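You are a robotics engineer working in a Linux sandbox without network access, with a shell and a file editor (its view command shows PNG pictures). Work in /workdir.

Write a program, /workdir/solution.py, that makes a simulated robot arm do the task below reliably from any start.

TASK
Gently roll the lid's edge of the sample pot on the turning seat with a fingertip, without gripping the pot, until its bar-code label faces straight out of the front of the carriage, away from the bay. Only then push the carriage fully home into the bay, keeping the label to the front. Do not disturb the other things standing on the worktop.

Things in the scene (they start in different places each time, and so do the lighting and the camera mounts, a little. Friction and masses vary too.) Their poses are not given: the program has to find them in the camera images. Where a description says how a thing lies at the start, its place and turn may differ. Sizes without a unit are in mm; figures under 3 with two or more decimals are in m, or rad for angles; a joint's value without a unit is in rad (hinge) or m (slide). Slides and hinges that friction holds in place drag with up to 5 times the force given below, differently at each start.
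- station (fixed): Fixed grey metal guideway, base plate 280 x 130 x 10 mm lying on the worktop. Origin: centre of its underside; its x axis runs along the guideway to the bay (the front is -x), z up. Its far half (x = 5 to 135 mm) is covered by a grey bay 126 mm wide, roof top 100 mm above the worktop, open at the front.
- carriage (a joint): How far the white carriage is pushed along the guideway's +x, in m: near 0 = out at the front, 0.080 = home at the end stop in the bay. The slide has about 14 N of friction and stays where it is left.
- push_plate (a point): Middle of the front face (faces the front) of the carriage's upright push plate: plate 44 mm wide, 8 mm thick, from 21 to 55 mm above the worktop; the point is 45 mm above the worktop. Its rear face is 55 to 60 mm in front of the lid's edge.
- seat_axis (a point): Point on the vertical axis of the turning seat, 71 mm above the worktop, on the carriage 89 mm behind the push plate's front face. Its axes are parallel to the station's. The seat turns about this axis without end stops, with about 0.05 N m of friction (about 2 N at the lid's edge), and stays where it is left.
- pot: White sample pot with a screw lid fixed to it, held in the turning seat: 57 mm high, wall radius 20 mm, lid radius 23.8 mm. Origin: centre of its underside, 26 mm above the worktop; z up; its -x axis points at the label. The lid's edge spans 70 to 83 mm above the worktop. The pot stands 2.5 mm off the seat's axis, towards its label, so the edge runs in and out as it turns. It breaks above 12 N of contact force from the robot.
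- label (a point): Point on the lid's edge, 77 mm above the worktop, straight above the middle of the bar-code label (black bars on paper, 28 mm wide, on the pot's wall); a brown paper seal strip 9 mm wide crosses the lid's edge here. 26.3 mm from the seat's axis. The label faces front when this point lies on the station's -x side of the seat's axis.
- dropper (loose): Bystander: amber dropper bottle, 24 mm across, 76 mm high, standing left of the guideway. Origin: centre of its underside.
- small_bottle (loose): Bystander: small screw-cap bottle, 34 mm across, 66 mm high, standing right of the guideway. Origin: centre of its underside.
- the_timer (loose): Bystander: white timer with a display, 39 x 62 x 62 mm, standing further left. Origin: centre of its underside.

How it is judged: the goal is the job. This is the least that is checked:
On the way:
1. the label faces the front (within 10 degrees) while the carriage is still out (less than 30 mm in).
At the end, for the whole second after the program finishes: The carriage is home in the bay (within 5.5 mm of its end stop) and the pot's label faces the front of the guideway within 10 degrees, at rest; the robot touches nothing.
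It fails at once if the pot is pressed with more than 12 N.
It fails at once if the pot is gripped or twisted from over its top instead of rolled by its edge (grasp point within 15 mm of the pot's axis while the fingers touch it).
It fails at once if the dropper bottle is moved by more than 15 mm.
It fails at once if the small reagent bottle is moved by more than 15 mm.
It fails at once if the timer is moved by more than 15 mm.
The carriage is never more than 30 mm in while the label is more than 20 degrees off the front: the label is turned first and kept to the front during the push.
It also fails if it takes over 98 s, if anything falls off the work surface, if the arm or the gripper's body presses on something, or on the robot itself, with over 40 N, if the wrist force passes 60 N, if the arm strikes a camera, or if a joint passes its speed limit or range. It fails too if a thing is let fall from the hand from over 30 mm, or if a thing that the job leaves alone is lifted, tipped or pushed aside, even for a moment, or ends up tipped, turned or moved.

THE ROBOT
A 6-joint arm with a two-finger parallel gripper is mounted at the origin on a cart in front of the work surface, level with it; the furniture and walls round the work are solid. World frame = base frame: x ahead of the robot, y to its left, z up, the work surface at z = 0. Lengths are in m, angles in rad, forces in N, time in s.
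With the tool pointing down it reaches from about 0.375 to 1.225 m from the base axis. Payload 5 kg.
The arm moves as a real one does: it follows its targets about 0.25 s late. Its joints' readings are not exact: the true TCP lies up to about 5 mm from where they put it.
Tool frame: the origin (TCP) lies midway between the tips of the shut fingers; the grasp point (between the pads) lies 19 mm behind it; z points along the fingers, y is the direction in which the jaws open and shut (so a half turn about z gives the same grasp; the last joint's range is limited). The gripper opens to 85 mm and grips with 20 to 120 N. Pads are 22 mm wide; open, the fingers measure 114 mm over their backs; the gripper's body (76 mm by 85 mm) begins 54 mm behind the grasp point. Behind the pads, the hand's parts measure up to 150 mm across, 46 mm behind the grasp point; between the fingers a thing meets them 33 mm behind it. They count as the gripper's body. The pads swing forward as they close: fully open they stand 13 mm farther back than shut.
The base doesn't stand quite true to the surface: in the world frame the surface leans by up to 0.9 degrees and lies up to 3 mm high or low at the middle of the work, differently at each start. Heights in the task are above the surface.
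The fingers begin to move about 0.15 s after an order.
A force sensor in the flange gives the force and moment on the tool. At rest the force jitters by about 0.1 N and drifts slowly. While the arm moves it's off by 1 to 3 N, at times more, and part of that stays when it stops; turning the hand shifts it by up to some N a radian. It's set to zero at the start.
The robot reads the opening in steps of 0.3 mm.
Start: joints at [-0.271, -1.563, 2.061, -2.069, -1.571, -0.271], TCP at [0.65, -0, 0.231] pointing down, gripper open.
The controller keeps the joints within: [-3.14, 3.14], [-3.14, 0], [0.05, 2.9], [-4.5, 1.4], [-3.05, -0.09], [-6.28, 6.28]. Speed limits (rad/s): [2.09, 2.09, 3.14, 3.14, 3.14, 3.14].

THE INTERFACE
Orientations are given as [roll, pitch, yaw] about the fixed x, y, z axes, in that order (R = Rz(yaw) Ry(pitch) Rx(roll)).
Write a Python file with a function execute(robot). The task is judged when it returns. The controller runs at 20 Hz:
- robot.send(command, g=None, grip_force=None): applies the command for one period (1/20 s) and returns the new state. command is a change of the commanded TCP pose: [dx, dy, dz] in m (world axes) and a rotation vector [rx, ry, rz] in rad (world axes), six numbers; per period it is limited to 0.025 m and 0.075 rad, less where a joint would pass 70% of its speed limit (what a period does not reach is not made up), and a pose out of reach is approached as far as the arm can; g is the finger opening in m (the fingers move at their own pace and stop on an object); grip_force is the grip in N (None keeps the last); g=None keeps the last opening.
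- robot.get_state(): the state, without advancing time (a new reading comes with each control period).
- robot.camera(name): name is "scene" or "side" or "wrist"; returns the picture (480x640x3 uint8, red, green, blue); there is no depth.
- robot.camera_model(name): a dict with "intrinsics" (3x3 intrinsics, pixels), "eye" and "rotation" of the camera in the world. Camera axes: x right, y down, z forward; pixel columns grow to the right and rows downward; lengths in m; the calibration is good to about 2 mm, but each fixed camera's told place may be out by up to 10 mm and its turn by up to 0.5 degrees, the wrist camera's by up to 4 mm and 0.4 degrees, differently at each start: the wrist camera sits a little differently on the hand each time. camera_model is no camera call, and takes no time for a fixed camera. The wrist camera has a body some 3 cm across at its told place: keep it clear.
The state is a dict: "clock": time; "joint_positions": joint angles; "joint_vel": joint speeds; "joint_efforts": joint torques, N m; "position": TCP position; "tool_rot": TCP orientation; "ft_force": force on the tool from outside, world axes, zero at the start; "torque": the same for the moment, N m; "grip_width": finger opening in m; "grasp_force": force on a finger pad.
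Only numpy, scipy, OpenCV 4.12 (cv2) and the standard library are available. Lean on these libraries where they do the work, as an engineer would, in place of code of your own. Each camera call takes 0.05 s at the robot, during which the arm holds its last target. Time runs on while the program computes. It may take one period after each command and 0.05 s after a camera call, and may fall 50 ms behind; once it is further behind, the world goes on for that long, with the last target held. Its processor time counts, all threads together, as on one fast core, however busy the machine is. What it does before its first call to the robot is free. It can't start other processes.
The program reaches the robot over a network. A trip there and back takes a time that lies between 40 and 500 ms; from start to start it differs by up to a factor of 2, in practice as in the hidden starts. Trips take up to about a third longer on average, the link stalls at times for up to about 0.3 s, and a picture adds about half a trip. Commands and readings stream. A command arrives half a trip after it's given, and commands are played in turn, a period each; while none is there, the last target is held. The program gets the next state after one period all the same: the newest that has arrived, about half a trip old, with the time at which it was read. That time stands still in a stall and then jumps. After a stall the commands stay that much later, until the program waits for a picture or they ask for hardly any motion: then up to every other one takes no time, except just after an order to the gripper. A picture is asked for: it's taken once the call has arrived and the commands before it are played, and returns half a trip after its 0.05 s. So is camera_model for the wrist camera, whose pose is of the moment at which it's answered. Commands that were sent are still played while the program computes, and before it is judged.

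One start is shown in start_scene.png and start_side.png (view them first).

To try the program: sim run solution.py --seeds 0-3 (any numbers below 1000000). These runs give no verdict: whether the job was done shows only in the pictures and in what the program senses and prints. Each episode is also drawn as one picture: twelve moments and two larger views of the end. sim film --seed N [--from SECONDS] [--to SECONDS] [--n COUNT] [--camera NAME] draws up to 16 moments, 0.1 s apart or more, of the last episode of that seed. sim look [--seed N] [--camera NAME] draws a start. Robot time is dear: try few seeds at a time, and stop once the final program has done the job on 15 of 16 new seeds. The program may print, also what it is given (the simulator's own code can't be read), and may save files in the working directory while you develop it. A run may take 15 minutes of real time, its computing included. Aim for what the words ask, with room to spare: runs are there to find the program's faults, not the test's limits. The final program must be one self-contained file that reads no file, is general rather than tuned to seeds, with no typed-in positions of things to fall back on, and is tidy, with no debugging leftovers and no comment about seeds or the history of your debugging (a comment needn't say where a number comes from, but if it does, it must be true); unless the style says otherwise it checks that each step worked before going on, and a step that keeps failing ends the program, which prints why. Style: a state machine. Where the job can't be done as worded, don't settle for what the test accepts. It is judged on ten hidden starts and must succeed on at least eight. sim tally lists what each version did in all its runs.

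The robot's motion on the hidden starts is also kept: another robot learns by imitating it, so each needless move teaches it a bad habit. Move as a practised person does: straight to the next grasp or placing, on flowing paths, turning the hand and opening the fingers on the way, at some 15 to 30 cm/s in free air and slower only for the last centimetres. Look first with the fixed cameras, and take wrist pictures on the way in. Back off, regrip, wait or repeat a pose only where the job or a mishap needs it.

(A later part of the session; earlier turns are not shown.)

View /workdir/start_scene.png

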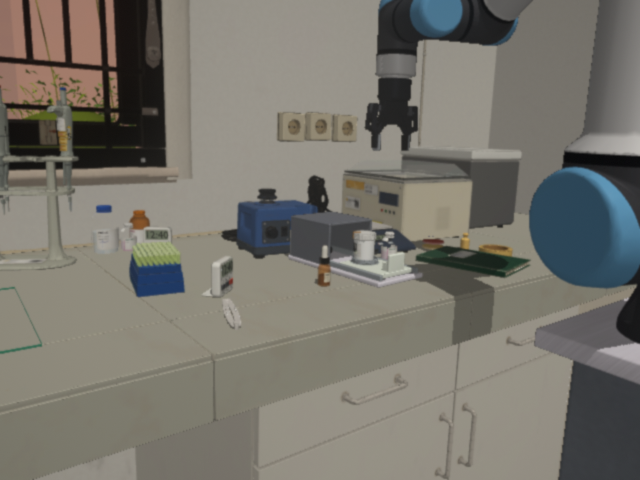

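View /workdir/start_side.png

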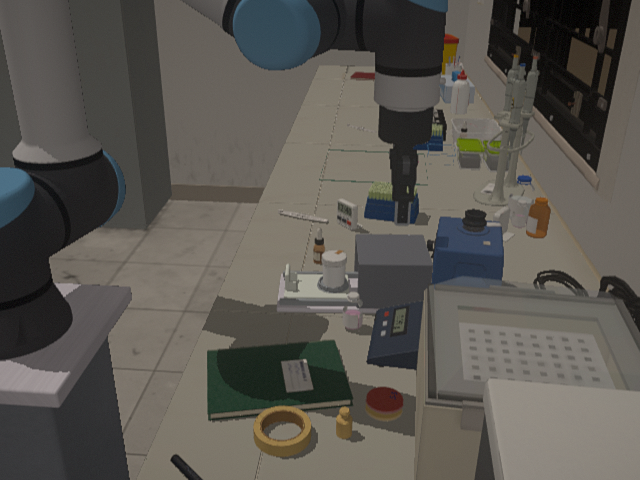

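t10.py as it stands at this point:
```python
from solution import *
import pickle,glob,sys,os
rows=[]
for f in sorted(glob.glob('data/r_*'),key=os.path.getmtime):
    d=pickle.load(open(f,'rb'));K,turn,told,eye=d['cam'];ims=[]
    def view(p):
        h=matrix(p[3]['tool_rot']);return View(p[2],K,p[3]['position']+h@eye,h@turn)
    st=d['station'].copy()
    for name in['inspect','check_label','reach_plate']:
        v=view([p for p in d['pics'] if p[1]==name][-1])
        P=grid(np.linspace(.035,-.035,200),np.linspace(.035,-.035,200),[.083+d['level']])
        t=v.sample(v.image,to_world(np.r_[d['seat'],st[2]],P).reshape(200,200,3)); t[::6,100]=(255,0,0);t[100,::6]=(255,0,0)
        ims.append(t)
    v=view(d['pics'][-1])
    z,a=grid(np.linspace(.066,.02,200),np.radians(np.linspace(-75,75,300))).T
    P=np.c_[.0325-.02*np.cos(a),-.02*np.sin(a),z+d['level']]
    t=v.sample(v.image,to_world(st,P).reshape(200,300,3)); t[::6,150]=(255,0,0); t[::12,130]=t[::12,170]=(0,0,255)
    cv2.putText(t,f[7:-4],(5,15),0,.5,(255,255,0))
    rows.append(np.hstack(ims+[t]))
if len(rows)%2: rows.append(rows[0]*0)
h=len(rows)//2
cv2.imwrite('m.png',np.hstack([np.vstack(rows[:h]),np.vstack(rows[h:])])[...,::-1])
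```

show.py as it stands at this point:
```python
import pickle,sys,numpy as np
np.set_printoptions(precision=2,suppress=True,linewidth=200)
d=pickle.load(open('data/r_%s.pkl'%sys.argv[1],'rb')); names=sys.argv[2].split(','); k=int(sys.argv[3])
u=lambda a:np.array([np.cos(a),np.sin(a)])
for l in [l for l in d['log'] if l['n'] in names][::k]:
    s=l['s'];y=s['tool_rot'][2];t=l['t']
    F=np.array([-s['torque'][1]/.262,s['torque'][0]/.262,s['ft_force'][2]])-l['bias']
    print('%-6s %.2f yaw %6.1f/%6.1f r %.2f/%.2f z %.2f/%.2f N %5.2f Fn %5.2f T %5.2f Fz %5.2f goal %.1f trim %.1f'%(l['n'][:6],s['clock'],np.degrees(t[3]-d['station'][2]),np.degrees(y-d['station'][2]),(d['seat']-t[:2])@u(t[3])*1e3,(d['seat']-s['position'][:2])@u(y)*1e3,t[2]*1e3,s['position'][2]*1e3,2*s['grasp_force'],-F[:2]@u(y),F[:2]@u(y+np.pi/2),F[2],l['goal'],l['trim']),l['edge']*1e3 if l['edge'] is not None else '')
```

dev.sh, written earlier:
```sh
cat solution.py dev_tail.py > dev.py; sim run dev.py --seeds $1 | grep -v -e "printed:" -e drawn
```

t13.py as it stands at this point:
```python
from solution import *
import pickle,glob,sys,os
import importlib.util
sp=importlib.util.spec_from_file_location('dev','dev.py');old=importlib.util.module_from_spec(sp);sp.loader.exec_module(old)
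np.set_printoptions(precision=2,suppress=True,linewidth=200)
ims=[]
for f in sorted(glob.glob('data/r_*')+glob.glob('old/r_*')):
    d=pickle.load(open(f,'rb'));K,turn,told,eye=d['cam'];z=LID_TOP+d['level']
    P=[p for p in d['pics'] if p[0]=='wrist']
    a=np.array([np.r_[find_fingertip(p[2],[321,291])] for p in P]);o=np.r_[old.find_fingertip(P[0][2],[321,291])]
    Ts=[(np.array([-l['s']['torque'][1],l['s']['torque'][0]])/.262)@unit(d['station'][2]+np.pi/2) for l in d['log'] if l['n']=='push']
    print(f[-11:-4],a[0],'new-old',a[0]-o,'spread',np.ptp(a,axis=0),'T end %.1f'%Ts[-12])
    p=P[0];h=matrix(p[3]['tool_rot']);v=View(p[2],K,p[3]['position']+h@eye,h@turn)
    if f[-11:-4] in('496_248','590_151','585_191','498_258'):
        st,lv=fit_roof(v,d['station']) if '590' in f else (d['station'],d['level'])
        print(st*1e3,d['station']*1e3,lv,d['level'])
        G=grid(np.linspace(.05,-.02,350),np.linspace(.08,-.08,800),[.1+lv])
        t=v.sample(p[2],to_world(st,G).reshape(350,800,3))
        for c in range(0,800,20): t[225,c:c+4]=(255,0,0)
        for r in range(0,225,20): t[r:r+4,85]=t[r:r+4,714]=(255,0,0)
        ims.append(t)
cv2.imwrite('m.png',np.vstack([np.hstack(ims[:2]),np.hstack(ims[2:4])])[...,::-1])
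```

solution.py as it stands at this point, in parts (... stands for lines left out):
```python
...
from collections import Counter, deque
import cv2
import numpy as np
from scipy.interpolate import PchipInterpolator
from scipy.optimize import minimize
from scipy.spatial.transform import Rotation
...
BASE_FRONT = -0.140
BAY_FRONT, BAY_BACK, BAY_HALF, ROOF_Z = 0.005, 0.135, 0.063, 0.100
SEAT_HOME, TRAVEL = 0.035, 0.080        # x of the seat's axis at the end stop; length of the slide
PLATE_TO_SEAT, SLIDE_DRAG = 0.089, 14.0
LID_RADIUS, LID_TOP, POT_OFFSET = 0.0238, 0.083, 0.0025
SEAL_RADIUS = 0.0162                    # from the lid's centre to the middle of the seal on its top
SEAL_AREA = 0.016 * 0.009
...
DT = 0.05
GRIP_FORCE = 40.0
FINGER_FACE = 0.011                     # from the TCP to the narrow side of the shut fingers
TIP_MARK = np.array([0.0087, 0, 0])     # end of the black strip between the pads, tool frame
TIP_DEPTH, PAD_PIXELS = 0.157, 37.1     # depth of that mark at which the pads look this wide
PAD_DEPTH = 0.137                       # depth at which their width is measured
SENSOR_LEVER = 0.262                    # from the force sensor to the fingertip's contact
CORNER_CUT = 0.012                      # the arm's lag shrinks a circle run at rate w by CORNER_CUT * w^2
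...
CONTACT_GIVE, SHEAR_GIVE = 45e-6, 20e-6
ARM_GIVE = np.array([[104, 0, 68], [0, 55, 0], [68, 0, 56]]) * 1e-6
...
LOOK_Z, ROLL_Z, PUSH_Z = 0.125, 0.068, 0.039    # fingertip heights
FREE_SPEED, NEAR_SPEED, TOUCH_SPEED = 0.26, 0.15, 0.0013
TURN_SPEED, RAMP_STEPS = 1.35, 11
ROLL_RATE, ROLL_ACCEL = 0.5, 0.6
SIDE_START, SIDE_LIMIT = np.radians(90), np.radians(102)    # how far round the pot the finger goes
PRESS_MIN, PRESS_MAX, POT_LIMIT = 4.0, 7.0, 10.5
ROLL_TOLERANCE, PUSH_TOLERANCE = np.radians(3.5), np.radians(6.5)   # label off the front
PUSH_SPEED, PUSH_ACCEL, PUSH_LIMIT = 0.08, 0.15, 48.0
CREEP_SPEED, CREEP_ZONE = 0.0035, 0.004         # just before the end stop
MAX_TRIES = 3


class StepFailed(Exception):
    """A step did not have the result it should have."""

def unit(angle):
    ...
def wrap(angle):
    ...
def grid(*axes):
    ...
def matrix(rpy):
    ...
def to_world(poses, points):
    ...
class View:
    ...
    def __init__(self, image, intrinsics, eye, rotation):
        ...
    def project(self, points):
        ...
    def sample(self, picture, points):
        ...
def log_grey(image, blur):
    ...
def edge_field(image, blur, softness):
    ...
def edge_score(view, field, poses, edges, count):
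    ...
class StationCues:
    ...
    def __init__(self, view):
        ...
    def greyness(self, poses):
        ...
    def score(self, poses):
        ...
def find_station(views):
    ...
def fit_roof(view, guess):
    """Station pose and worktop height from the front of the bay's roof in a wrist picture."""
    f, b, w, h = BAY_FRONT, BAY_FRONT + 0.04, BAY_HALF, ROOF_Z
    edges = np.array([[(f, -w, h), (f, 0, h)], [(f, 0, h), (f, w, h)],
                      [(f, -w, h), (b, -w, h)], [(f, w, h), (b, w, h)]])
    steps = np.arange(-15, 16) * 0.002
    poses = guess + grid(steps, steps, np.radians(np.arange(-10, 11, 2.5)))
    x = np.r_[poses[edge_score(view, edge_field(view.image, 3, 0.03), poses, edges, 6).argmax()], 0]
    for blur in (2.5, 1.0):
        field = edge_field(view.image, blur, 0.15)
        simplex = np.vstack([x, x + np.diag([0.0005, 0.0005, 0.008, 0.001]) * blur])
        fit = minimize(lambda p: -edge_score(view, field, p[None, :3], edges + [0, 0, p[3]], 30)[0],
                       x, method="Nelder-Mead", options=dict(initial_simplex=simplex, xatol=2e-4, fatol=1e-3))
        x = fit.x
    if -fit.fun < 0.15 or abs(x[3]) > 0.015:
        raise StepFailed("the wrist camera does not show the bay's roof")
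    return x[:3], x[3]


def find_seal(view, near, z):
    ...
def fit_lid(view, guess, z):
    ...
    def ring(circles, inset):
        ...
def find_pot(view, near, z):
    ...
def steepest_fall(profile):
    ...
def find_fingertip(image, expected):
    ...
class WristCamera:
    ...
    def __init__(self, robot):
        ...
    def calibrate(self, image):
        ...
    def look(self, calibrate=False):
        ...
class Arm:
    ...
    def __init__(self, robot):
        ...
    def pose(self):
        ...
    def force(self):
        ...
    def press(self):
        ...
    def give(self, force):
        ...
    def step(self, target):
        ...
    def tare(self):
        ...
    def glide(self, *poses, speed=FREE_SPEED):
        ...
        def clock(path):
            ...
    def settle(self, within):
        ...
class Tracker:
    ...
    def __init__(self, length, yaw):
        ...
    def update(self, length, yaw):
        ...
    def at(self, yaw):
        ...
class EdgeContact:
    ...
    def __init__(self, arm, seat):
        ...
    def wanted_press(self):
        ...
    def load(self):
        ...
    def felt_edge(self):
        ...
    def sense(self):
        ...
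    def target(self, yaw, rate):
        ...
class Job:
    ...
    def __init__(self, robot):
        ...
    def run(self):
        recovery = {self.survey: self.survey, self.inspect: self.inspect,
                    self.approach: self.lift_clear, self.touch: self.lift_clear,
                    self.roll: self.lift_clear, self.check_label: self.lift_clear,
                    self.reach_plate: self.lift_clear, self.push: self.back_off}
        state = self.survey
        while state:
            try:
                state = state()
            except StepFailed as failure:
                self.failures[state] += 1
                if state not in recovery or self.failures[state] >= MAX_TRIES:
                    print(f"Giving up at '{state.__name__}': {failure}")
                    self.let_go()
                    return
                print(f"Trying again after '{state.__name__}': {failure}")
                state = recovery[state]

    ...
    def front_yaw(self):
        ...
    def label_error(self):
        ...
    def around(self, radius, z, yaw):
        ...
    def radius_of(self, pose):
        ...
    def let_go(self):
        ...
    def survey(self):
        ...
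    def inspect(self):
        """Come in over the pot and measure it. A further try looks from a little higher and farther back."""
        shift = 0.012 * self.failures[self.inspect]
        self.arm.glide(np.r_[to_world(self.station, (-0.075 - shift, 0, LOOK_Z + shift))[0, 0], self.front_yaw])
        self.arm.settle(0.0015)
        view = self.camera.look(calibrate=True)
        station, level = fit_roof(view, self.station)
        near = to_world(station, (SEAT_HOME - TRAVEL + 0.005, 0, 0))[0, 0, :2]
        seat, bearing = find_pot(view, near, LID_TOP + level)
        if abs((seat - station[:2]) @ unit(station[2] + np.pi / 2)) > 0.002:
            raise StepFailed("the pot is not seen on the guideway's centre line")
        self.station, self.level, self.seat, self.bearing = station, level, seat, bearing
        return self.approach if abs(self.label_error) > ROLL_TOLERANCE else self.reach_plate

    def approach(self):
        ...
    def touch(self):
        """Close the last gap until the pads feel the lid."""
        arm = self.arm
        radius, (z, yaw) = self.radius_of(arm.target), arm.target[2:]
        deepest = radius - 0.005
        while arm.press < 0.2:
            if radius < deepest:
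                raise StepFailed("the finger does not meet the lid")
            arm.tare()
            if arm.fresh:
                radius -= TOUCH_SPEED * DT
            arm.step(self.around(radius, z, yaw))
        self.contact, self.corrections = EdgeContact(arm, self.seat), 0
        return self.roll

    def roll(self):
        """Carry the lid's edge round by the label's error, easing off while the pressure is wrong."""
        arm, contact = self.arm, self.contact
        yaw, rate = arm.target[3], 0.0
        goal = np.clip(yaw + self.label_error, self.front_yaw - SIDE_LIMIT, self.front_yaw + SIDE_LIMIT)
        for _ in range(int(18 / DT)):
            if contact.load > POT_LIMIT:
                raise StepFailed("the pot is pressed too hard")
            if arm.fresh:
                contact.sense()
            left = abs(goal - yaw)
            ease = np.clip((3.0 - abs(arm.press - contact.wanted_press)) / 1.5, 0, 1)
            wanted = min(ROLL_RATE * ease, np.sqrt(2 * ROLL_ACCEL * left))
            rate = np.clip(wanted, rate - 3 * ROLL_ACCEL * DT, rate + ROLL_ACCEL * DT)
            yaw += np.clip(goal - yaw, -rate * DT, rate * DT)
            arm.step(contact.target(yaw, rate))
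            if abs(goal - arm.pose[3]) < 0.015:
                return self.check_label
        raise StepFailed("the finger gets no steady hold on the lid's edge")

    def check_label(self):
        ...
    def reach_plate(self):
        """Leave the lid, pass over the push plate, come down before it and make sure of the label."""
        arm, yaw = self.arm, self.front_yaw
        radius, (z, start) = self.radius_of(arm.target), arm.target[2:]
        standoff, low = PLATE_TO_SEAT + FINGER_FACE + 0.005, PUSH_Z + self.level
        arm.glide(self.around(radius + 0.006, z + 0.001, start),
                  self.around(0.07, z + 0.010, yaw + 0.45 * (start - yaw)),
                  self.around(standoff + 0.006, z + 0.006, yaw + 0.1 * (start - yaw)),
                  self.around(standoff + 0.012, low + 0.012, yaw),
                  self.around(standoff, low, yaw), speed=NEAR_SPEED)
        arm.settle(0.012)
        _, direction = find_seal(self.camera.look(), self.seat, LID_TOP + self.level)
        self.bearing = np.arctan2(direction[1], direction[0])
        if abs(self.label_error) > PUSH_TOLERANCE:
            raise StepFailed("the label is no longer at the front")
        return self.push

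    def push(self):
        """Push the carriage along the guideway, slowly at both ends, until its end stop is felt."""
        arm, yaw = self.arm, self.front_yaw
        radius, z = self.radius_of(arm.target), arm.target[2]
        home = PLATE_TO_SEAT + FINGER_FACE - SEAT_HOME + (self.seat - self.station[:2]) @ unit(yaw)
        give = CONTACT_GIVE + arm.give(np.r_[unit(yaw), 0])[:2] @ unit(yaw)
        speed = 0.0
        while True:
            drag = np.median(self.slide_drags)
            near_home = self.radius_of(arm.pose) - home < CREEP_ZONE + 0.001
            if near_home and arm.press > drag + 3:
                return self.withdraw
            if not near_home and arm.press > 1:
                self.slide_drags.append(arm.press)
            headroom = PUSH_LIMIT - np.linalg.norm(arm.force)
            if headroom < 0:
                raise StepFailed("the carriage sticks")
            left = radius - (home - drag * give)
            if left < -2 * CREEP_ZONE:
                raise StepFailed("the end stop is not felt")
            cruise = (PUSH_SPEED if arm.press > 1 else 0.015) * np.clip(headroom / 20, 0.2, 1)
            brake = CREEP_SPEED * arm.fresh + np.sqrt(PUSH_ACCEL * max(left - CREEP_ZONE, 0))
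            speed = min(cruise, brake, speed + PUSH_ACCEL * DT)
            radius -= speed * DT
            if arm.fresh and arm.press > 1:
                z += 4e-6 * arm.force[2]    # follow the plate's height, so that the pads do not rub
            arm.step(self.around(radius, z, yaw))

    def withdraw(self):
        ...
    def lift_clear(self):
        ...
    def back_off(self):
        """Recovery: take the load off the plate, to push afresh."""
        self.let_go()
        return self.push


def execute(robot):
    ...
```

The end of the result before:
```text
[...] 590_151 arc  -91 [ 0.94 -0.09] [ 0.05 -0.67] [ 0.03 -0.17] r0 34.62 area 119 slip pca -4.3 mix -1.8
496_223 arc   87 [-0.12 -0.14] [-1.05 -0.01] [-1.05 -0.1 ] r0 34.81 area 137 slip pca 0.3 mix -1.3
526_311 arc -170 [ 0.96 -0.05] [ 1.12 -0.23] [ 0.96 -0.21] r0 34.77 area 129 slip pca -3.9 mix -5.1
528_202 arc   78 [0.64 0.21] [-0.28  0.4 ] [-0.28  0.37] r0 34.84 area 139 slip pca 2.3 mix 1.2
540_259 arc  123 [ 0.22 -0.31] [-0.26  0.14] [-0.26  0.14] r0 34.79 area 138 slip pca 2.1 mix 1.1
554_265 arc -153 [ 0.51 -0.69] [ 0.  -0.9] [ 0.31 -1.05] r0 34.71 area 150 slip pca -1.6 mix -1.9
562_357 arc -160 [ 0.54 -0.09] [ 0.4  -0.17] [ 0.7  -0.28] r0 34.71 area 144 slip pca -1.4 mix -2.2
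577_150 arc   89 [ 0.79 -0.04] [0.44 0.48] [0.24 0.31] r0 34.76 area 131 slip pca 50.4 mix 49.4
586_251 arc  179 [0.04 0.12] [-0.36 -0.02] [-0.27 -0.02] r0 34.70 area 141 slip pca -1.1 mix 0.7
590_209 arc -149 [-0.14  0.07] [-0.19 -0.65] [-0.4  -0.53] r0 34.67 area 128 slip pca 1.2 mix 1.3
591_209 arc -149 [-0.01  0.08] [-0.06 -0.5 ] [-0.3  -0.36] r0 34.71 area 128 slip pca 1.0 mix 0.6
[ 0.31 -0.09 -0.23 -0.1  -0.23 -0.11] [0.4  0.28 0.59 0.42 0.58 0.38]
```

```bash
cd /workdir; sed -i "s/if p\[0\]=='wrist'\]/if p[0]=='wrist' and p[1]!='check_label']/" t13.py; python3 t13.py | grep spread
python3 - <<'E'
s=open('solution.py').read()
def rep(a,b):
    global s
    assert s.count(a)==1,a
    s=s.replace(a,b)
rep("""        speed = 0.0
        while True:""","""        sideways = np.r_[unit(yaw + np.pi / 2), 0]
        speed, shift = 0.0, np.zeros(3)
        while True:""")
rep("""            if near_home and arm.press > drag + 3:
                return self.withdraw
""","""            if near_home and arm.press > drag + 2:
                arm.step(arm.target - np.r_[0.003 * unit(yaw), 0, 0])   # ease off before the arm catches up
                return self.withdraw
""")
rep("""            if arm.fresh and arm.press > 1:
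                z += 4e-6 * arm.force[2]    # follow the plate's height, so that the pads do not rub
            arm.step(self.around(radius, z, yaw))
""","""            if arm.fresh and arm.press > 1:     # yield across the guideway, so that the pads do not rub
                shift += 5e-6 * (arm.force @ sideways * sideways + [0, 0, arm.force[2]])
            arm.step(self.around(radius, z, yaw) + np.r_[shift, 0])
""")
rep("        return self.push\n\n    def push","        arm.tare()\n        return self.push\n\n    def push")
rep("CREEP_SPEED, CREEP_ZONE = 0.0035, 0.004         #","CREEP_SPEED, CREEP_ZONE = 0.003, 0.004          #")
open('solution.py','w').write(s)
E
cat > t14.py <<'E'
from solution import *
import pickle,glob
np.set_printoptions(precision=2,suppress=True,linewidth=200)
for f in sorted(glob.glob('data/r_*')+glob.glob('old/r_*')):
    d=pickle.load(open(f,'rb'));K,turn,told,eye=d['cam']
    c=WristCamera.__new__(WristCamera);c.intrinsics,c.turn,c.told_eye=K,turn,told
    st=find_station([View(p[2],p[4]['intrinsics'],p[4]['eye'],matrix(p[4]['rotation'])) for p in d['pics'][:2]]);o=[(st-d['station'])*[1e3,1e3,57.3]]
    for p in d['pics']:
        if p[1]=='inspect': c.calibrate(p[2])
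        elif p[1] not in('check_label','reach_plate'):continue
        h=matrix(p[3]['tool_rot']);v=View(p[2],K,p[3]['position']+h@c.eye,h@turn)
        try:
            if p[1]=='inspect':
                st,lv=fit_roof(v,st);seat,b=find_pot(v,to_world(st,(-.04,0,0))[0,0,:2],LID_TOP+lv)
                o.append('I y%.1f'%((seat-st[:2])@unit(st[2]+np.pi/2)*1e3))
            elif p[1]=='check_label': b=find_pot(v,seat,LID_TOP+lv)[1];o.append('C')
            else: b=np.arctan2(*find_seal(v,seat,LID_TOP+lv)[1][::-1]);o.append('P')
            o.append('%.1f'%np.degrees(wrap(st[2]+np.pi-b)))
        except StepFailed as e:o.append(str(e))
    print(f[-11:-4],(c.eye-told)*1e3,*o)
E
python3 t14.py
```

```text
496_248 [321.43 294.3   36.69] new-old [ 0.   -0.03  0.07] spread [0.02 0.18 0.08] T end 14.8
498_258 [326.66 291.96  36.61] new-old [-0.05 -0.31 -0.1 ] spread [0.09 0.15 0.17] T end 12.3
510_276 [320.77 281.64  36.55] new-old [-0.02  0.05  0.13] spread [0.01 0.04 0.07] T end 1.5
535_195 [324.62 287.04  36.74] new-old [-0.01  0.02  0.23] spread [0.05 0.08 0.1 ] T end 2.5
542_300 [330.81 287.28  37.29] new-old [-0.01  0.01 -0.11] spread [0.06 0.08 0.17] T end 2.8
585_191 [322.9  292.16  36.85] new-old [-0.04 -0.17 -0.01] spread [0.06 1.3  0.31] T end -0.5
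585_229 [319.62 293.57  36.91] new-old [ 0.12 -0.18  0.09] spread [0.07 0.02 0.04] T end 8.7
590_151 [323.48 288.89  37.25] new-old [ -0.09 -10.16  -2.  ] spread [0.11 0.26 0.07] T end 12.4
496_223 [319.37 289.73  37.21] new-old [-0.01 -0.25 -0.23] spread [0.11 0.31 0.11] T end -0.4
526_311 [326.44 289.24  37.07] new-old [ 0.02 -0.35  0.01] spread [0.09 0.04 0.16] T end 7.9
528_202 [325.5  294.37  37.06] new-old [ 0.04 -0.01  0.15] spread [0. 0. 0.] T end -3.3
540_259 [323.87 294.83  36.64] new-old [-0.03 -0.    0.01] spread [0. 0. 0.] T end 9.0
554_265 [318.98 291.86  37.13] new-old [-0.03 -0.   -0.01] spread [0.03 0.18 0.06] T end 8.2
562_357 [315.61 292.8   37.08] new-old [ 0.15 -0.07  0.17] spread [0.08 0.22 0.13] T end 4.9
577_150 [322.72 289.67  37.54] new-old [ 0.01 -0.    0.12] spread [0.04 0.03 0.1 ] T end 2.5
586_251 [324.94 280.73  37.1 ] new-old [-0.32  0.08  0.01] spread [0.05 0.1  0.07] T end 12.0
590_209 [322.29 284.    36.4 ] new-old [-0.09 -0.07 -0.09] spread [0. 0. 0.] T end 8.2
591_209 [322.33 283.96  36.42] new-old [-0.15 -0.06  0.08] spread [0.04 0.09 0.04] T end 10.3
496_248 [ 2.92 -0.58 -0.5 ] [ 1.02 -5.35 -2.6 ] I y-0.2 156.5 C -2.8 P -1.7
498_258 [ 2.08 -2.84 -1.09] [-18.23  19.46   3.94] I y-0.3 -83.1 C 5.8 C 1.1 P 0.9
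510_276 [-2.01 -0.29 -2.62] [ -3.02 -26.01   0.78] I y0.1 62.5 C 1.2 P 0.4
535_195 [-0.13 -1.92 -1.27] [-9.41 -4.84  3.14] I y0.1 -92.2 C -1.1 P -0.6
542_300 [-0.9  -4.49  0.6 ] [  7.5  -13.28  -6.39] I y0.1 -106.7 C -1.3 P -0.4
585_191 [ 1.81 -1.21 -0.23] [-5.48  8.27  0.97] I y0.0 76.5 C 1.8 P 0.8
585_229 [2.26 0.2  0.12] [ 2.42 14.12 -4.99] I y-0.0 117.2 C -1.6 P -0.8
590_151 [-0.14 -1.46  0.75] [-3.1  -0.98 -1.48] I y-0.5 -91.3 I y-0.2 -91.8 C 1.4 I y0.2 0.7 P 2.0
496_223 [0.23 0.31 0.66] [-6.35  0.28  2.07] I y0.2 88.0 C 1.8 P 1.3
526_311 [ 0.26 -2.68  0.12] [-15.63  -1.44   5.24] I y0.0 -174.8 C 4.6 C 1.5 P 0.1
528_202 [ 2.31 -2.3   0.77] [-7.82 -4.5   0.73] I y-0.5 77.9 C -1.7
540_259 [ 3.22 -1.63 -0.59] [7.5  1.35 0.88] I y-0.4 123.3 C -0.4
554_265 [1.2  0.46 0.7 ] [ 2.96 -5.32 -5.01] I y-0.1 -153.2 C 1.9 P 0.5
562_357 [1.69 1.91 0.61] [ 1.15  3.37 -0.83] I y0.1 -160.7 C 1.9 P 0.5
577_150 [-0.29 -1.1   1.7 ] [  2.93 -17.13   5.15] I y-0.2 139.9 I y-0.1 140.2 I y-0.1 57.8 C 0.7 P 2.2
586_251 [-3.23 -2.04 -0.88] [-12.23  12.31   0.69] I y-0.2 179.8 C -0.3 P 0.9
590_209 [-0.79 -0.92 -2.86] [-3.25 11.25 -2.26] I y-0.4 -149.8 C -1.7
591_209 [-0.85 -0.93 -2.82] [-3.5  11.18 -2.24] I y-0.5 -149.7 C -1.1 P -1.8
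```

```bash
cd /workdir; python3 - <<'E'
s=open('solution.py').read()
def rep(a,b):
    global s
    assert s.count(a)==1,a
    s=s.replace(a,b)
rep("steps = np.arange(-15, 16) * 0.002","steps = np.arange(-22, 23) * 0.002")
rep("np.radians(np.arange(-10, 11, 2.5))","np.radians(np.arange(-12, 13, 3))")
rep("A further try looks from a little higher and farther back.","A further try looks from a little higher.")
rep("""        shift = 0.012 * self.failures[self.inspect]
        self.arm.glide(np.r_[to_world(self.station, (-0.075 - shift, 0, LOOK_Z + shift))[0, 0], self.front_yaw])""",
"""        z = LOOK_Z + 0.025 * self.failures[self.inspect]
        self.arm.glide(np.r_[to_world(self.station, (-0.075, 0, z))[0, 0], self.front_yaw])""")
open('solution.py','w').write(s)
E
cat > t15.py <<'E'
from solution import *
import pickle,glob,time
rng=np.random.default_rng(0);E=[];t=time.process_time()
for f in sorted(glob.glob('data/r_*')+glob.glob('old/r_*')):
    d=pickle.load(open(f,'rb'));K,turn,told,eye=d['cam']
    p=[p for p in d['pics'] if p[1]=='inspect'][-1];h=matrix(p[3]['tool_rot']);v=View(p[2],K,p[3]['position']+h@eye,h@turn)
    for k in range(6):
        st,lv=fit_roof(v,d['station']+rng.uniform(-1,1,3)*[.04,.04,.19]);E.append(np.r_[st-d['station'],lv-d['level']]*[1e3,1e3,57.3,1e3])
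print(np.abs(E).max(0),np.std(E,0),(time.process_time()-t)/len(E))
E
python3 t15.py; sed -i 's/\.018/.04/g; s/\.012/.03/g' t9.py; python3 t9.py; mv data/r_* old/; md5sum solution.py; bash dev.sh 200-203;  bash dev.sh 204-207; python3 t10.py
```

View /workdir/m.png

```text
[2.29060194 0.56993545 0.96564994 0.26197367] [0.60559524 0.12042139 0.26983612 0.05835656] 0.03881025996296296
5 approach 1.30s step 0.012 gap 3.0 | plate 1.35s step 0.000 z-clear 14.5 x-clear 5.0 yaw at release -0.00
30 approach 1.35s step 0.063 gap 2.8 | plate 1.35s step 0.000 z-clear 14.5 x-clear 5.0 yaw at release -0.00
60 approach 1.55s step 0.067 gap 2.3 | plate 1.35s step 0.000 z-clear 14.5 x-clear 5.0 yaw at release 0.00
80 approach 1.80s step 0.065 gap 1.8 | plate 1.35s step 0.000 z-clear 14.5 x-clear 5.0 yaw at release -0.00
90 approach 1.90s step 0.065 gap 1.5 | plate 1.35s step 0.000 z-clear 14.5 x-clear 5.0 yaw at release -0.00
130 approach 1.90s step 0.065 gap 1.5 | plate 1.55s step 0.064 z-clear 15.9 x-clear 5.0 yaw at release -0.00
179 approach 1.85s step 0.067 gap 1.5 | plate 2.00s step 0.067 z-clear 16.8 x-clear 5.0 yaw at release -0.00
304acde9abe5ba50b375f55b7b722cdc  solution.py
seed 200: ran (23.52 s, 0.17 s of it while the program computed)
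  peaks (forces smoothed over 0.04 s; joint_speed as a share of its limit): {'wrist_N': 28.35, 'joint_speed': 0.43}
    Done: carriage at its end stop, label 2.8 degrees off the front.
    key 568_247 yaw -8.4 level 0.0042 eye [-1.1  0.2 -0.9] label [167.0, 1.7] seat shift [array([ 0.1, -0.3])]
    inspect@0.7 approach@3.2 touch@5.1 roll@6.7 reach_plate@13.9 push@16.2 withdraw@20.7
    roll N med 4.4 max 4.9 p5 3.8  T med 2.7 max 2.8  |F| max 6.1
    push N med 14.1 max 19.5 seat start -0.0373 end 0.0367
seed 201: ran (31.79 s, 0.25 s of it while the program computed)
  peaks (forces smoothed over 0.04 s; joint_speed as a share of its limit): {'wrist_N': 25.34, 'joint_speed': 0.43}
    Trying again after 'check_label': the lid has slipped too much for one stroke
    Done: carriage at its end stop, label 0.4 degrees off the front.
    key 590_209 yaw 1.6 level -0.0009 eye [ 0.2 -0.2 -1.3] label [176.2, 34.8, 35.6, -0.2] seat shift [array([ 5.2, -2.1]), array([3.6, 0.8]), array([3.6, 1.4])]
    inspect@0.5 approach@2.8 touch@4.7 roll@4.9 lift_clear@14.2 inspect@15.6 approach@17.8 touch@19.0 roll@21.1 reach_plate@23.6 push@25.1 withdraw@29.1
    roll N med 4.8 max 7.2 p5 0.0  T med 2.7 max 2.9  |F| max 7.9
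    push N med 14.1 max 20.6 seat start -0.0398 end 0.0362
seed 202: ran (22.55 s, 0.16 s of it while the program computed)
  peaks (forces smoothed over 0.04 s; joint_speed as a share of its limit): {'wrist_N': 30.39, 'joint_speed': 0.43}
    Done: carriage at its end stop, label 0.6 degrees off the front.
    key 512_283 yaw 4.3 level -0.0005 eye [ 3.2  0.9 -1.5] label [-161.4, -0.4] seat shift [array([-0.5,  0.2])]
    inspect@0.7 approach@3.4 touch@5.3 roll@7.1 reach_plate@14.2 push@16.3 withdraw@19.8
    roll N med 3.8 max 5.5 p5 3.2  T med 2.7 max 3.0  |F| max 6.6
    push N med 14.3 max 22.2 seat start -0.0423 end 0.0344
seed 203: ran (19.74 s, 0.17 s of it while the program computed)
  peaks (forces smoothed over 0.04 s; joint_speed as a share of its limit): {'wrist_N': 29.29, 'joint_speed': 0.41}
    Done: carriage at its end stop, label 1.3 degrees off the front.
    key 577_262 yaw -7.4 level 0.0047 eye [ 1.1 -1.5 -3.8] label [91.4, 2.8] seat shift [array([ 0., -1.])]
    inspect@0.5 approach@3.0 touch@5.0 roll@6.5 reach_plate@10.9 push@12.7 withdraw@17.0
    roll N med 4.1 max 4.6 p5 3.4  T med 2.2 max 2.3  |F| max 5.4
    push N med 14.1 max 23.8 seat start -0.0408 end 0.0360
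4 run
seed 204: ran (20.8 s, 0.17 s of it while the program computed)
  peaks (forces smoothed over 0.04 s; joint_speed as a share of its limit): {'wrist_N': 27.34, 'joint_speed': 0.44}
    Done: carriage at its end stop, label 3.3 degrees off the front.
    key 517_351 yaw -8.0 level 0.0026 eye [ 0.4  0.2 -1. ] label [-103.3, -2.8] seat shift [array([-0.1,  0.2])]
    inspect@0.5 approach@3.6 touch@5.5 roll@7.2 reach_plate@12.2 push@13.8 withdraw@17.9
    roll N med 4.0 max 4.9 p5 3.4  T med 2.3 max 2.4  |F| max 5.4
    push N med 14.1 max 21.3 seat start -0.0447 end 0.0360
seed 205: ran (20.09 s, 0.17 s of it while the program computed)
  peaks (forces smoothed over 0.04 s; joint_speed as a share of its limit): {'wrist_N': 26.6, 'joint_speed': 0.44}
    Done: carriage at its end stop, label 2.9 degrees off the front.
    key 587_192 yaw -5.4 level 0.0015 eye [-3.4  1.2  1.9] label [121.5, 2.2] seat shift [array([ 0.5, -0.1])]
    inspect@0.5 approach@2.9 touch@4.8 roll@6.0 reach_plate@11.4 push@13.0 withdraw@17.4
    roll N med 4.2 max 4.8 p5 3.5  T med 2.3 max 2.3  |F| max 5.7
    push N med 14.1 max 20.6 seat start -0.0443 end 0.0364
seed 206: ran (18.36 s, 0.17 s of it while the program computed)
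  peaks (forces smoothed over 0.04 s; joint_speed as a share of its limit): {'wrist_N': 26.68, 'joint_speed': 0.45}
    Done: carriage at its end stop, label 0.9 degrees off the front.
    key 583_193 yaw -4.6 level -0.0009 eye [-1.7 -0.5 -1.1] label [-84.5, -2.5] seat shift [array([-0.1,  0.1])]
    inspect@0.5 approach@2.7 touch@4.6 roll@6.2 reach_plate@10.3 push@12.0 withdraw@15.6
    roll N med 4.1 max 5.2 p5 3.4  T med 2.1 max 2.3  |F| max 5.8
    push N med 14.2 max 19.4 seat start -0.0353 end 0.0352
seed 207: ran (7.39 s, 0.17 s of it while the program computed)
  peaks (forces smoothed over 0.04 s; joint_speed as a share of its limit): {'wrist_N': 0.87, 'joint_speed': 0.22}
    Trying again after 'inspect': the wrist camera does not show the bay's roof
    Trying again after 'inspect': the wrist camera does not show the bay's roof
    Giving up at 'inspect': the wrist camera does not show the bay's roof
    key 564_266 yaw -25.0 level None eye [-3.8  1.5  0.9] label [] seat shift []
    inspect@0.6
4 run
Traceback (most recent call last):
  File "/workdir/t10.py", line 11, in <module>
    P=grid(np.linspace(.035,-.035,200),np.linspace(.035,-.035,200),[.083+d['level']])
                                                                    ~~~~^~~~~~~~~~~
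TypeError: unsupported operand type(s) for +: 'float' and 'NoneType'
```

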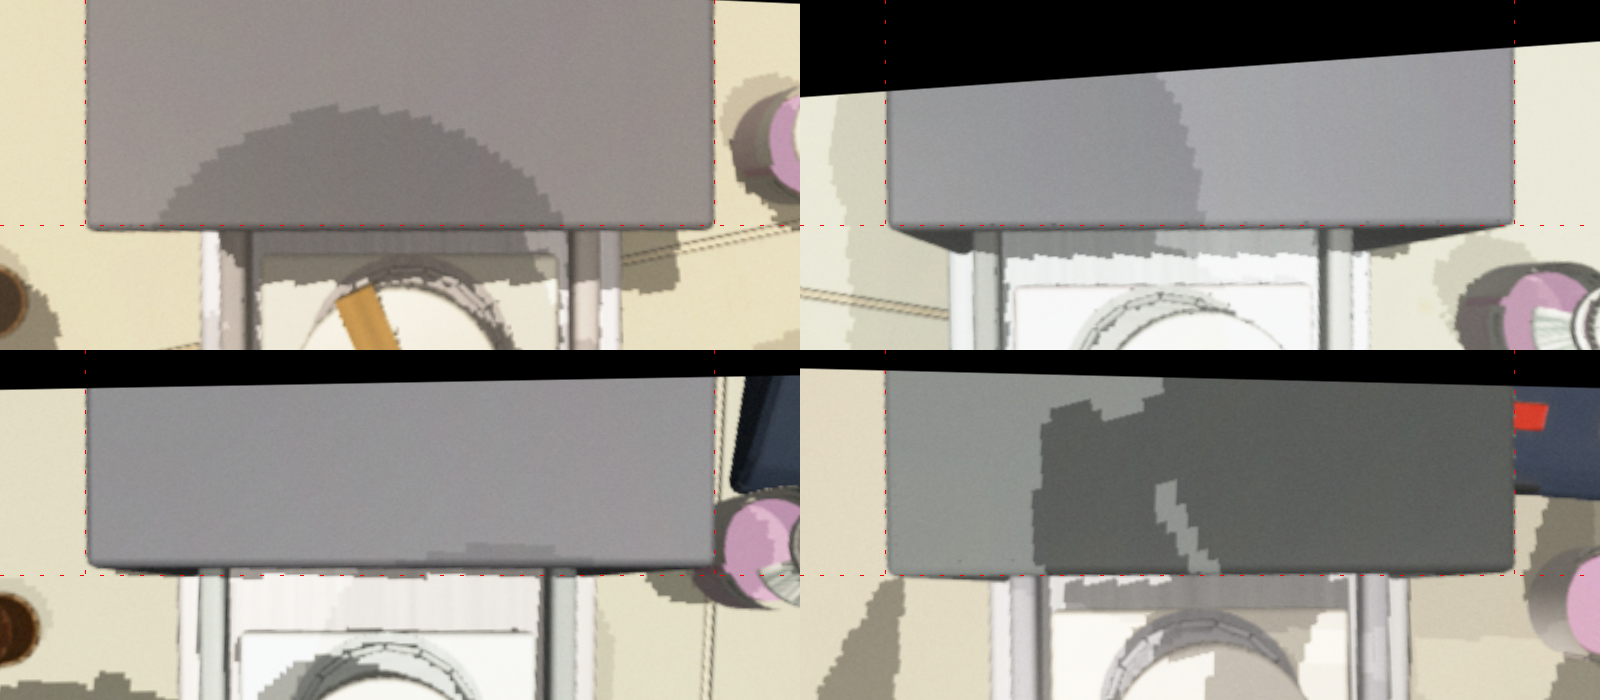

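```bash
cd /workdir; cat > t16.py <<'E'
from solution import *
import pickle
d=pickle.load(open('data/r_564_266.pkl','rb'))
ims=[]
for p in d['pics'][:2]:
    v=View(p[2],p[4]['intrinsics'],p[4]['eye'],matrix(p[4]['rotation']));c=StationCues(v)
    im=cv2.resize(v.image,None,fx=2,fy=2);uv=v.project(to_world(d['station'],c.edges)[0]).reshape(-1,2,2)*2+.5
    g=cv2.resize(c.grey,None,fx=2,fy=2)>.5; im[...,1][g]+=25
    for a,b in uv: cv2.line(im,tuple(a.astype(int)),tuple(b.astype(int)),(255,0,0))
    m=uv.mean((0,1)).astype(int); ims.append(im[m[1]-240:m[1]+240,m[0]-320:m[0]+320])
    print(c.score(d['station'][None]))
ims.append(d['pics'][2][2])
d=pickle.load(open('data/r_590_209.pkl','rb'));K,turn,told,eye=d['cam']
r=[]
for p,l in zip([p for p in d['pics'] if p[0]=='wrist'][:3],d['looks']):
    h=matrix(p[3]['tool_rot']);v=View(p[2],K,p[3]['position']+h@eye,h@turn)
    G=grid(np.linspace(.036,-.036,480),np.linspace(.048,-.048,640),[.083+d['level']])
    t=v.sample(v.image,to_world(np.r_[d['seat'],0],G).reshape(480,640,3))
    m,dr=find_seal(v,d['seat'],.083+d['level'])
    px=lambda q:tuple((np.array([320,240])-(q-d['seat'])[::-1]/.00015).astype(int))
    cv2.line(t,px(m),px(m-.0162*dr),(255,0,0));cv2.circle(t,px(fit_lid(v,m-.0162*dr,.083+d['level'])),156,(0,0,255));r.append(t)
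cv2.imwrite('m.png',np.vstack([np.hstack(ims),np.hstack(r)])[...,::-1])
E
python3 t16.py; python3 show.py 590_209 approach,touch,roll 4 | cut -c1-135 | head -62
```

View /workdir/m.png

```text
[0.63229394]
[0.57326186]
approa 2.77 yaw    0.3/   0.4 r 35.50/35.38 z 124.99/125.06 N  0.00 Fn  0.03 T  0.05 Fz  0.36 goal 0.0 trim 0.0 
approa 2.96 yaw   -3.0/   0.3 r 37.84/35.51 z 124.41/125.00 N  0.00 Fn  0.04 T  0.00 Fz  0.19 goal 0.0 trim 0.0 
approa 3.15 yaw  -14.8/  -1.5 r 43.06/36.73 z 121.18/124.70 N  0.00 Fn -0.00 T  0.00 Fz  0.31 goal 0.0 trim 0.0 
approa 3.37 yaw  -29.8/  -9.6 r 44.31/40.87 z 115.28/122.61 N  0.00 Fn  0.04 T -0.04 Fz  0.62 goal 0.0 trim 0.0 
approa 3.57 yaw  -44.9/ -22.1 r 44.87/43.69 z 106.23/118.11 N  0.00 Fn  0.07 T -0.15 Fz  0.56 goal 0.0 trim 0.0 
approa 3.76 yaw  -60.0/ -35.9 r 44.10/44.01 z 95.41/111.21 N  0.00 Fn  0.06 T -0.06 Fz  0.78 goal 0.0 trim 0.0 
approa 3.96 yaw  -75.1/ -50.8 r 41.47/43.67 z 82.89/101.71 N  0.00 Fn  0.14 T -0.06 Fz -1.21 goal 0.0 trim 0.0 
approa 4.17 yaw  -86.9/ -66.5 r 37.83/41.77 z 72.32/89.85 N  0.00 Fn  0.13 T -0.00 Fz  0.68 goal 0.0 trim 0.0 
approa 4.36 yaw  -90.2/ -79.2 r 35.83/39.19 z 69.23/79.08 N  0.00 Fn  0.15 T  0.05 Fz -0.32 goal 0.0 trim 0.0 
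approa 4.55 yaw  -90.2/ -86.6 r 35.80/36.93 z 69.19/72.35 N  0.00 Fn  0.06 T -0.02 Fz  0.01 goal 0.0 trim 0.0 
touch  4.75 yaw  -90.2/ -89.3 r 35.61/36.06 z 69.19/69.98 N  0.00 Fn -0.01 T -0.08 Fz -0.05 goal 0.0 trim 0.0 
roll   4.96 yaw  -90.1/ -90.0 r 35.48/35.84 z 69.40/69.39 N  1.91 Fn  1.92 T -1.09 Fz  1.27 goal 4.0 trim 0.2 [36.6  -0.   69.5   0.01]
roll   5.17 yaw  -88.9/ -90.1 r 35.54/35.74 z 69.38/69.37 N  3.35 Fn  3.54 T -1.42 Fz  2.09 goal 4.0 trim 0.3 [36.59  0.   69.44  0.03]
roll   5.37 yaw  -86.3/ -89.4 r 35.69/35.71 z 69.40/69.43 N  3.16 Fn  3.41 T  0.94 Fz  0.42 goal 4.0 trim 0.4 [36.55 -0.01 69.45  0.04]
roll   5.56 yaw  -82.4/ -87.7 r 35.85/35.74 z 69.38/69.51 N  2.65 Fn  2.96 T  2.56 Fz -0.95 goal 4.0 trim 0.5 [36.47 -0.19 69.48  0.13]
roll   5.69 yaw  -77.4/ -85.7 r 35.96/35.79 z 69.36/69.50 N  2.23 Fn  2.51 T  2.16 Fz -0.67 goal 4.0 trim 0.7 [36.35 -0.69 69.49  0.14]
roll   5.96 yaw  -72.7/ -80.8 r 36.21/35.84 z 69.40/69.35 N  0.00 Fn  0.03 T -0.14 Fz -0.20 goal 4.0 trim 0.7 [36.35 -0.69 69.49  0.14]
roll   6.16 yaw  -70.6/ -78.3 r 35.33/35.91 z 69.46/69.35 N  0.00 Fn  0.05 T -0.08 Fz  0.31 goal 4.0 trim 1.2 [35.78 -3.26 69.49  0.14]
roll   6.36 yaw  -70.6/ -74.6 r 35.08/35.89 z 69.49/69.38 N  0.00 Fn  0.06 T -0.05 Fz  0.06 goal 4.0 trim 1.7 [35.42 -3.93 69.49  0.14]
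roll   6.57 yaw  -70.6/ -71.8 r 34.88/35.45 z 69.50/69.41 N  0.00 Fn -0.00 T -0.14 Fz -0.39 goal 4.0 trim 2.0 [35.05 -4.61 69.49  0.14]
roll   6.76 yaw  -70.6/ -70.9 r 34.66/35.11 z 69.44/69.49 N  1.08 Fn  1.17 T  0.72 Fz -0.53 goal 4.0 trim 2.0 [34.75 -5.32 69.47 -0.07]
roll   6.96 yaw  -69.8/ -70.7 r 34.52/34.95 z 69.42/69.51 N  3.02 Fn  3.29 T  1.51 Fz -0.60 goal 4.0 trim 2.0 [34.6  -5.53 69.48 -0.04]
roll   7.16 yaw  -67.6/ -70.2 r 34.40/34.82 z 69.42/69.52 N  4.37 Fn  4.74 T  2.59 Fz -0.34 goal 4.0 trim 2.0 [34.5  -5.58 69.49 -0.01]
roll   7.37 yaw  -64.0/ -68.7 r 34.28/34.76 z 69.41/69.50 N  5.53 Fn  6.02 T  2.73 Fz  0.17 goal 4.0 trim 1.9 [34.36 -5.63 69.51  0.01]
roll   7.56 yaw  -60.0/ -66.2 r 34.17/34.68 z 69.40/69.50 N  6.45 Fn  7.02 T  2.80 Fz  1.38 goal 4.0 trim 1.7 [34.17 -5.54 69.5   0.  ]
roll   7.76 yaw  -59.1/ -62.6 r 34.23/34.60 z 69.39/69.44 N  7.18 Fn  7.73 T  2.85 Fz  0.95 goal 4.0 trim 1.3 [33.89 -5.25 69.5   0.01]
roll   7.96 yaw  -59.1/ -60.2 r 34.33/34.59 z 69.35/69.43 N  7.03 Fn  7.52 T  2.76 Fz  1.02 goal 4.1 trim 1.0 [33.69 -4.96 69.48 -0.12]
roll   8.16 yaw  -58.2/ -59.3 r 34.39/34.62 z 69.31/69.42 N  6.49 Fn  6.99 T  2.71 Fz  1.52 goal 4.2 trim 0.6 [33.64 -4.79 69.45 -0.23]
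roll   8.37 yaw  -56.0/ -58.7 r 34.41/34.66 z 69.32/69.40 N  5.94 Fn  6.35 T  2.68 Fz  1.58 goal 4.2 trim 0.4 [33.62 -4.74 69.45 -0.22]
roll   8.57 yaw  -52.3/ -57.2 r 34.42/34.67 z 69.31/69.36 N  5.56 Fn  5.96 T  2.73 Fz  1.99 goal 4.2 trim 0.2 [33.57 -4.65 69.43 -0.26]
roll   8.76 yaw  -47.3/ -54.6 r 34.38/34.66 z 69.28/69.32 N  5.31 Fn  5.71 T  2.72 Fz  0.97 goal 4.2 trim 0.0 [33.39 -4.55 69.4  -0.32]
roll   8.96 yaw  -41.6/ -50.5 r 34.32/34.59 z 69.27/69.33 N  5.20 Fn  5.58 T  2.69 Fz  1.70 goal 4.2 trim -0.1 [33.15 -4.34 69.37 -0.34
roll   9.16 yaw  -35.9/ -45.4 r 34.24/34.54 z 69.22/69.29 N  5.15 Fn  5.51 T  2.73 Fz  1.57 goal 4.2 trim -0.2 [32.82 -4.15 69.32 -0.46
roll   9.36 yaw  -30.1/ -39.8 r 34.13/34.45 z 69.25/69.27 N  5.09 Fn  5.48 T  2.70 Fz  2.32 goal 4.2 trim -0.3 [32.46 -4.01 69.3  -0.35
roll   9.56 yaw  -24.4/ -34.1 r 34.04/34.35 z 69.22/69.23 N  4.96 Fn  5.27 T  2.73 Fz  2.81 goal 4.2 trim -0.4 [32.08 -3.77 69.25 -0.41
roll   9.77 yaw  -18.7/ -28.1 r 33.82/34.29 z 69.26/69.17 N  4.77 Fn  5.04 T  2.81 Fz  2.40 goal 4.2 trim -0.5 [31.69 -3.84 69.24 -0.27
roll   9.96 yaw  -12.9/ -22.6 r 33.71/34.13 z 69.27/69.17 N  4.73 Fn  4.98 T  2.70 Fz  2.48 goal 4.2 trim -0.6 [31.38 -3.52 69.22 -0.27
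roll   10.17 yaw   -7.2/ -16.7 r 33.54/34.03 z 69.26/69.15 N  4.64 Fn  4.93 T  2.77 Fz  1.71 goal 4.2 trim -0.6 [31.08 -3.36 69.18 -0.3
roll   10.37 yaw   -1.5/ -10.9 r 33.40/33.90 z 69.27/69.13 N  4.71 Fn  4.94 T  2.80 Fz  1.82 goal 4.2 trim -0.7 [30.79 -3.08 69.16 -0.2
roll   10.56 yaw    4.2/  -5.5 r 33.23/33.77 z 69.25/69.10 N  4.75 Fn  5.03 T  2.74 Fz  1.99 goal 4.2 trim -0.7 [30.54 -2.83 69.12 -0.3
roll   10.77 yaw   10.0/   0.5 r 33.07/33.69 z 69.25/69.03 N  4.86 Fn  5.09 T  2.73 Fz  2.20 goal 4.2 trim -0.8 [30.33 -2.56 69.1  -0.2
roll   10.97 yaw   15.7/   6.2 r 32.89/33.51 z 69.28/69.04 N  5.03 Fn  5.24 T  2.82 Fz  3.28 goal 4.2 trim -0.9 [30.12 -2.35 69.1  -0.1
roll   11.17 yaw   21.4/  12.0 r 32.79/33.38 z 69.25/69.00 N  5.18 Fn  5.40 T  2.83 Fz  2.13 goal 4.3 trim -1.0 [29.99 -1.9  69.06 -0.2
roll   11.37 yaw   27.2/  17.7 r 32.63/33.25 z 69.26/68.98 N  5.27 Fn  5.47 T  2.75 Fz  2.97 goal 4.3 trim -1.1 [29.85 -1.63 69.05 -0.2
roll   11.55 yaw   32.9/  22.9 r 32.52/33.12 z 69.24/68.98 N  5.54 Fn  5.76 T  2.77 Fz  2.85 goal 4.3 trim -1.2 [29.78 -1.25 69.03 -0.2
roll   11.77 yaw   38.6/  29.2 r 32.45/32.99 z 69.19/68.96 N  5.75 Fn  6.03 T  2.81 Fz  3.55 goal 4.3 trim -1.4 [29.76 -0.81 68.99 -0.2
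roll   11.96 yaw   44.3/  34.6 r 32.34/32.89 z 69.27/68.93 N  5.84 Fn  6.11 T  2.75 Fz  3.21 goal 4.3 trim -1.5 [29.76 -0.47 69.02 -0.0
roll   12.17 yaw   50.0/  40.6 r 32.29/32.75 z 69.21/68.96 N  5.62 Fn  5.85 T  2.79 Fz  2.48 goal 4.3 trim -1.7 [29.8  -0.08 68.99 -0.1
roll   12.36 yaw   55.7/  46.0 r 32.24/32.68 z 69.19/68.93 N  5.55 Fn  5.79 T  2.78 Fz  2.46 goal 4.3 trim -1.9 [29.89  0.35 68.98 -0.1
roll   12.57 yaw   61.4/  52.0 r 32.20/32.58 z 69.21/68.97 N  5.54 Fn  5.75 T  2.82 Fz  2.50 goal 4.3 trim -2.0 [30.02  0.76 68.98 -0.0
roll   12.76 yaw   67.1/  57.4 r 32.14/32.51 z 69.25/68.95 N  5.25 Fn  5.45 T  2.77 Fz  1.83 goal 4.3 trim -2.0 [30.17  1.09 69.    0.0
roll   12.96 yaw   72.9/  63.2 r 32.13/32.41 z 69.20/68.98 N  4.96 Fn  5.17 T  2.76 Fz  1.40 goal 4.3 trim -2.0 [30.38  1.5  68.97 -0.0
roll   13.17 yaw   78.2/  69.1 r 32.08/32.38 z 69.21/68.95 N  4.89 Fn  5.09 T  2.77 Fz  0.85 goal 4.2 trim -2.0 [30.58  1.81 68.98 -0.0
roll   13.37 yaw   82.1/  74.7 r 32.07/32.29 z 69.20/68.97 N  4.90 Fn  5.13 T  2.71 Fz  1.18 goal 4.2 trim -2.0 [30.84  2.13 68.98 -0.0
roll   13.56 yaw   84.6/  79.2 r 32.08/32.28 z 69.22/68.98 N  4.65 Fn  4.90 T  2.66 Fz  0.98 goal 4.2 trim -2.0 [31.08  2.38 68.99  0.0
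roll   13.76 yaw   85.4/  82.6 r 32.12/32.29 z 69.23/68.98 N  4.18 Fn  4.41 T  2.60 Fz  0.38 goal 4.2 trim -2.0 [31.28  2.57 69.    0.1
roll   13.96 yaw   85.4/  84.5 r 32.18/32.29 z 69.22/69.01 N  3.64 Fn  3.84 T  2.53 Fz -0.24 goal 4.1 trim -2.0 [31.43  2.76 69.    0.0
approa 17.86 yaw   -0.9/  -0.1 r 41.39/41.02 z 124.68/124.95 N  0.00 Fn -0.02 T -0.03 Fz -0.42 goal 4.1 trim -2.0 [31.45  2.76 69.01  0
approa 18.06 yaw   -8.1/  -0.7 r 44.40/41.25 z 119.20/124.77 N  0.00 Fn -0.01 T -0.11 Fz  0.10 goal 4.1 trim -2.0 [31.45  2.76 69.01  0
approa 18.27 yaw  -21.6/  -5.3 r 47.03/42.81 z 98.81/121.28 N  0.00 Fn  0.00 T -0.08 Fz  0.69 goal 4.1 trim -2.0 [31.45  2.76 69.01  0.
approa 18.47 yaw  -32.1/ -15.5 r 44.10/44.70 z 76.04/107.68 N  0.00 Fn  0.05 T -0.05 Fz  0.29 goal 4.1 trim -2.0 [31.45  2.76 69.01  0.
approa 18.66 yaw  -35.6/ -25.9 r 40.21/44.33 z 67.49/88.32 N  0.00 Fn  0.02 T  0.01 Fz -0.72 goal 4.1 trim -2.0 [31.45  2.76 69.01  0.0
```

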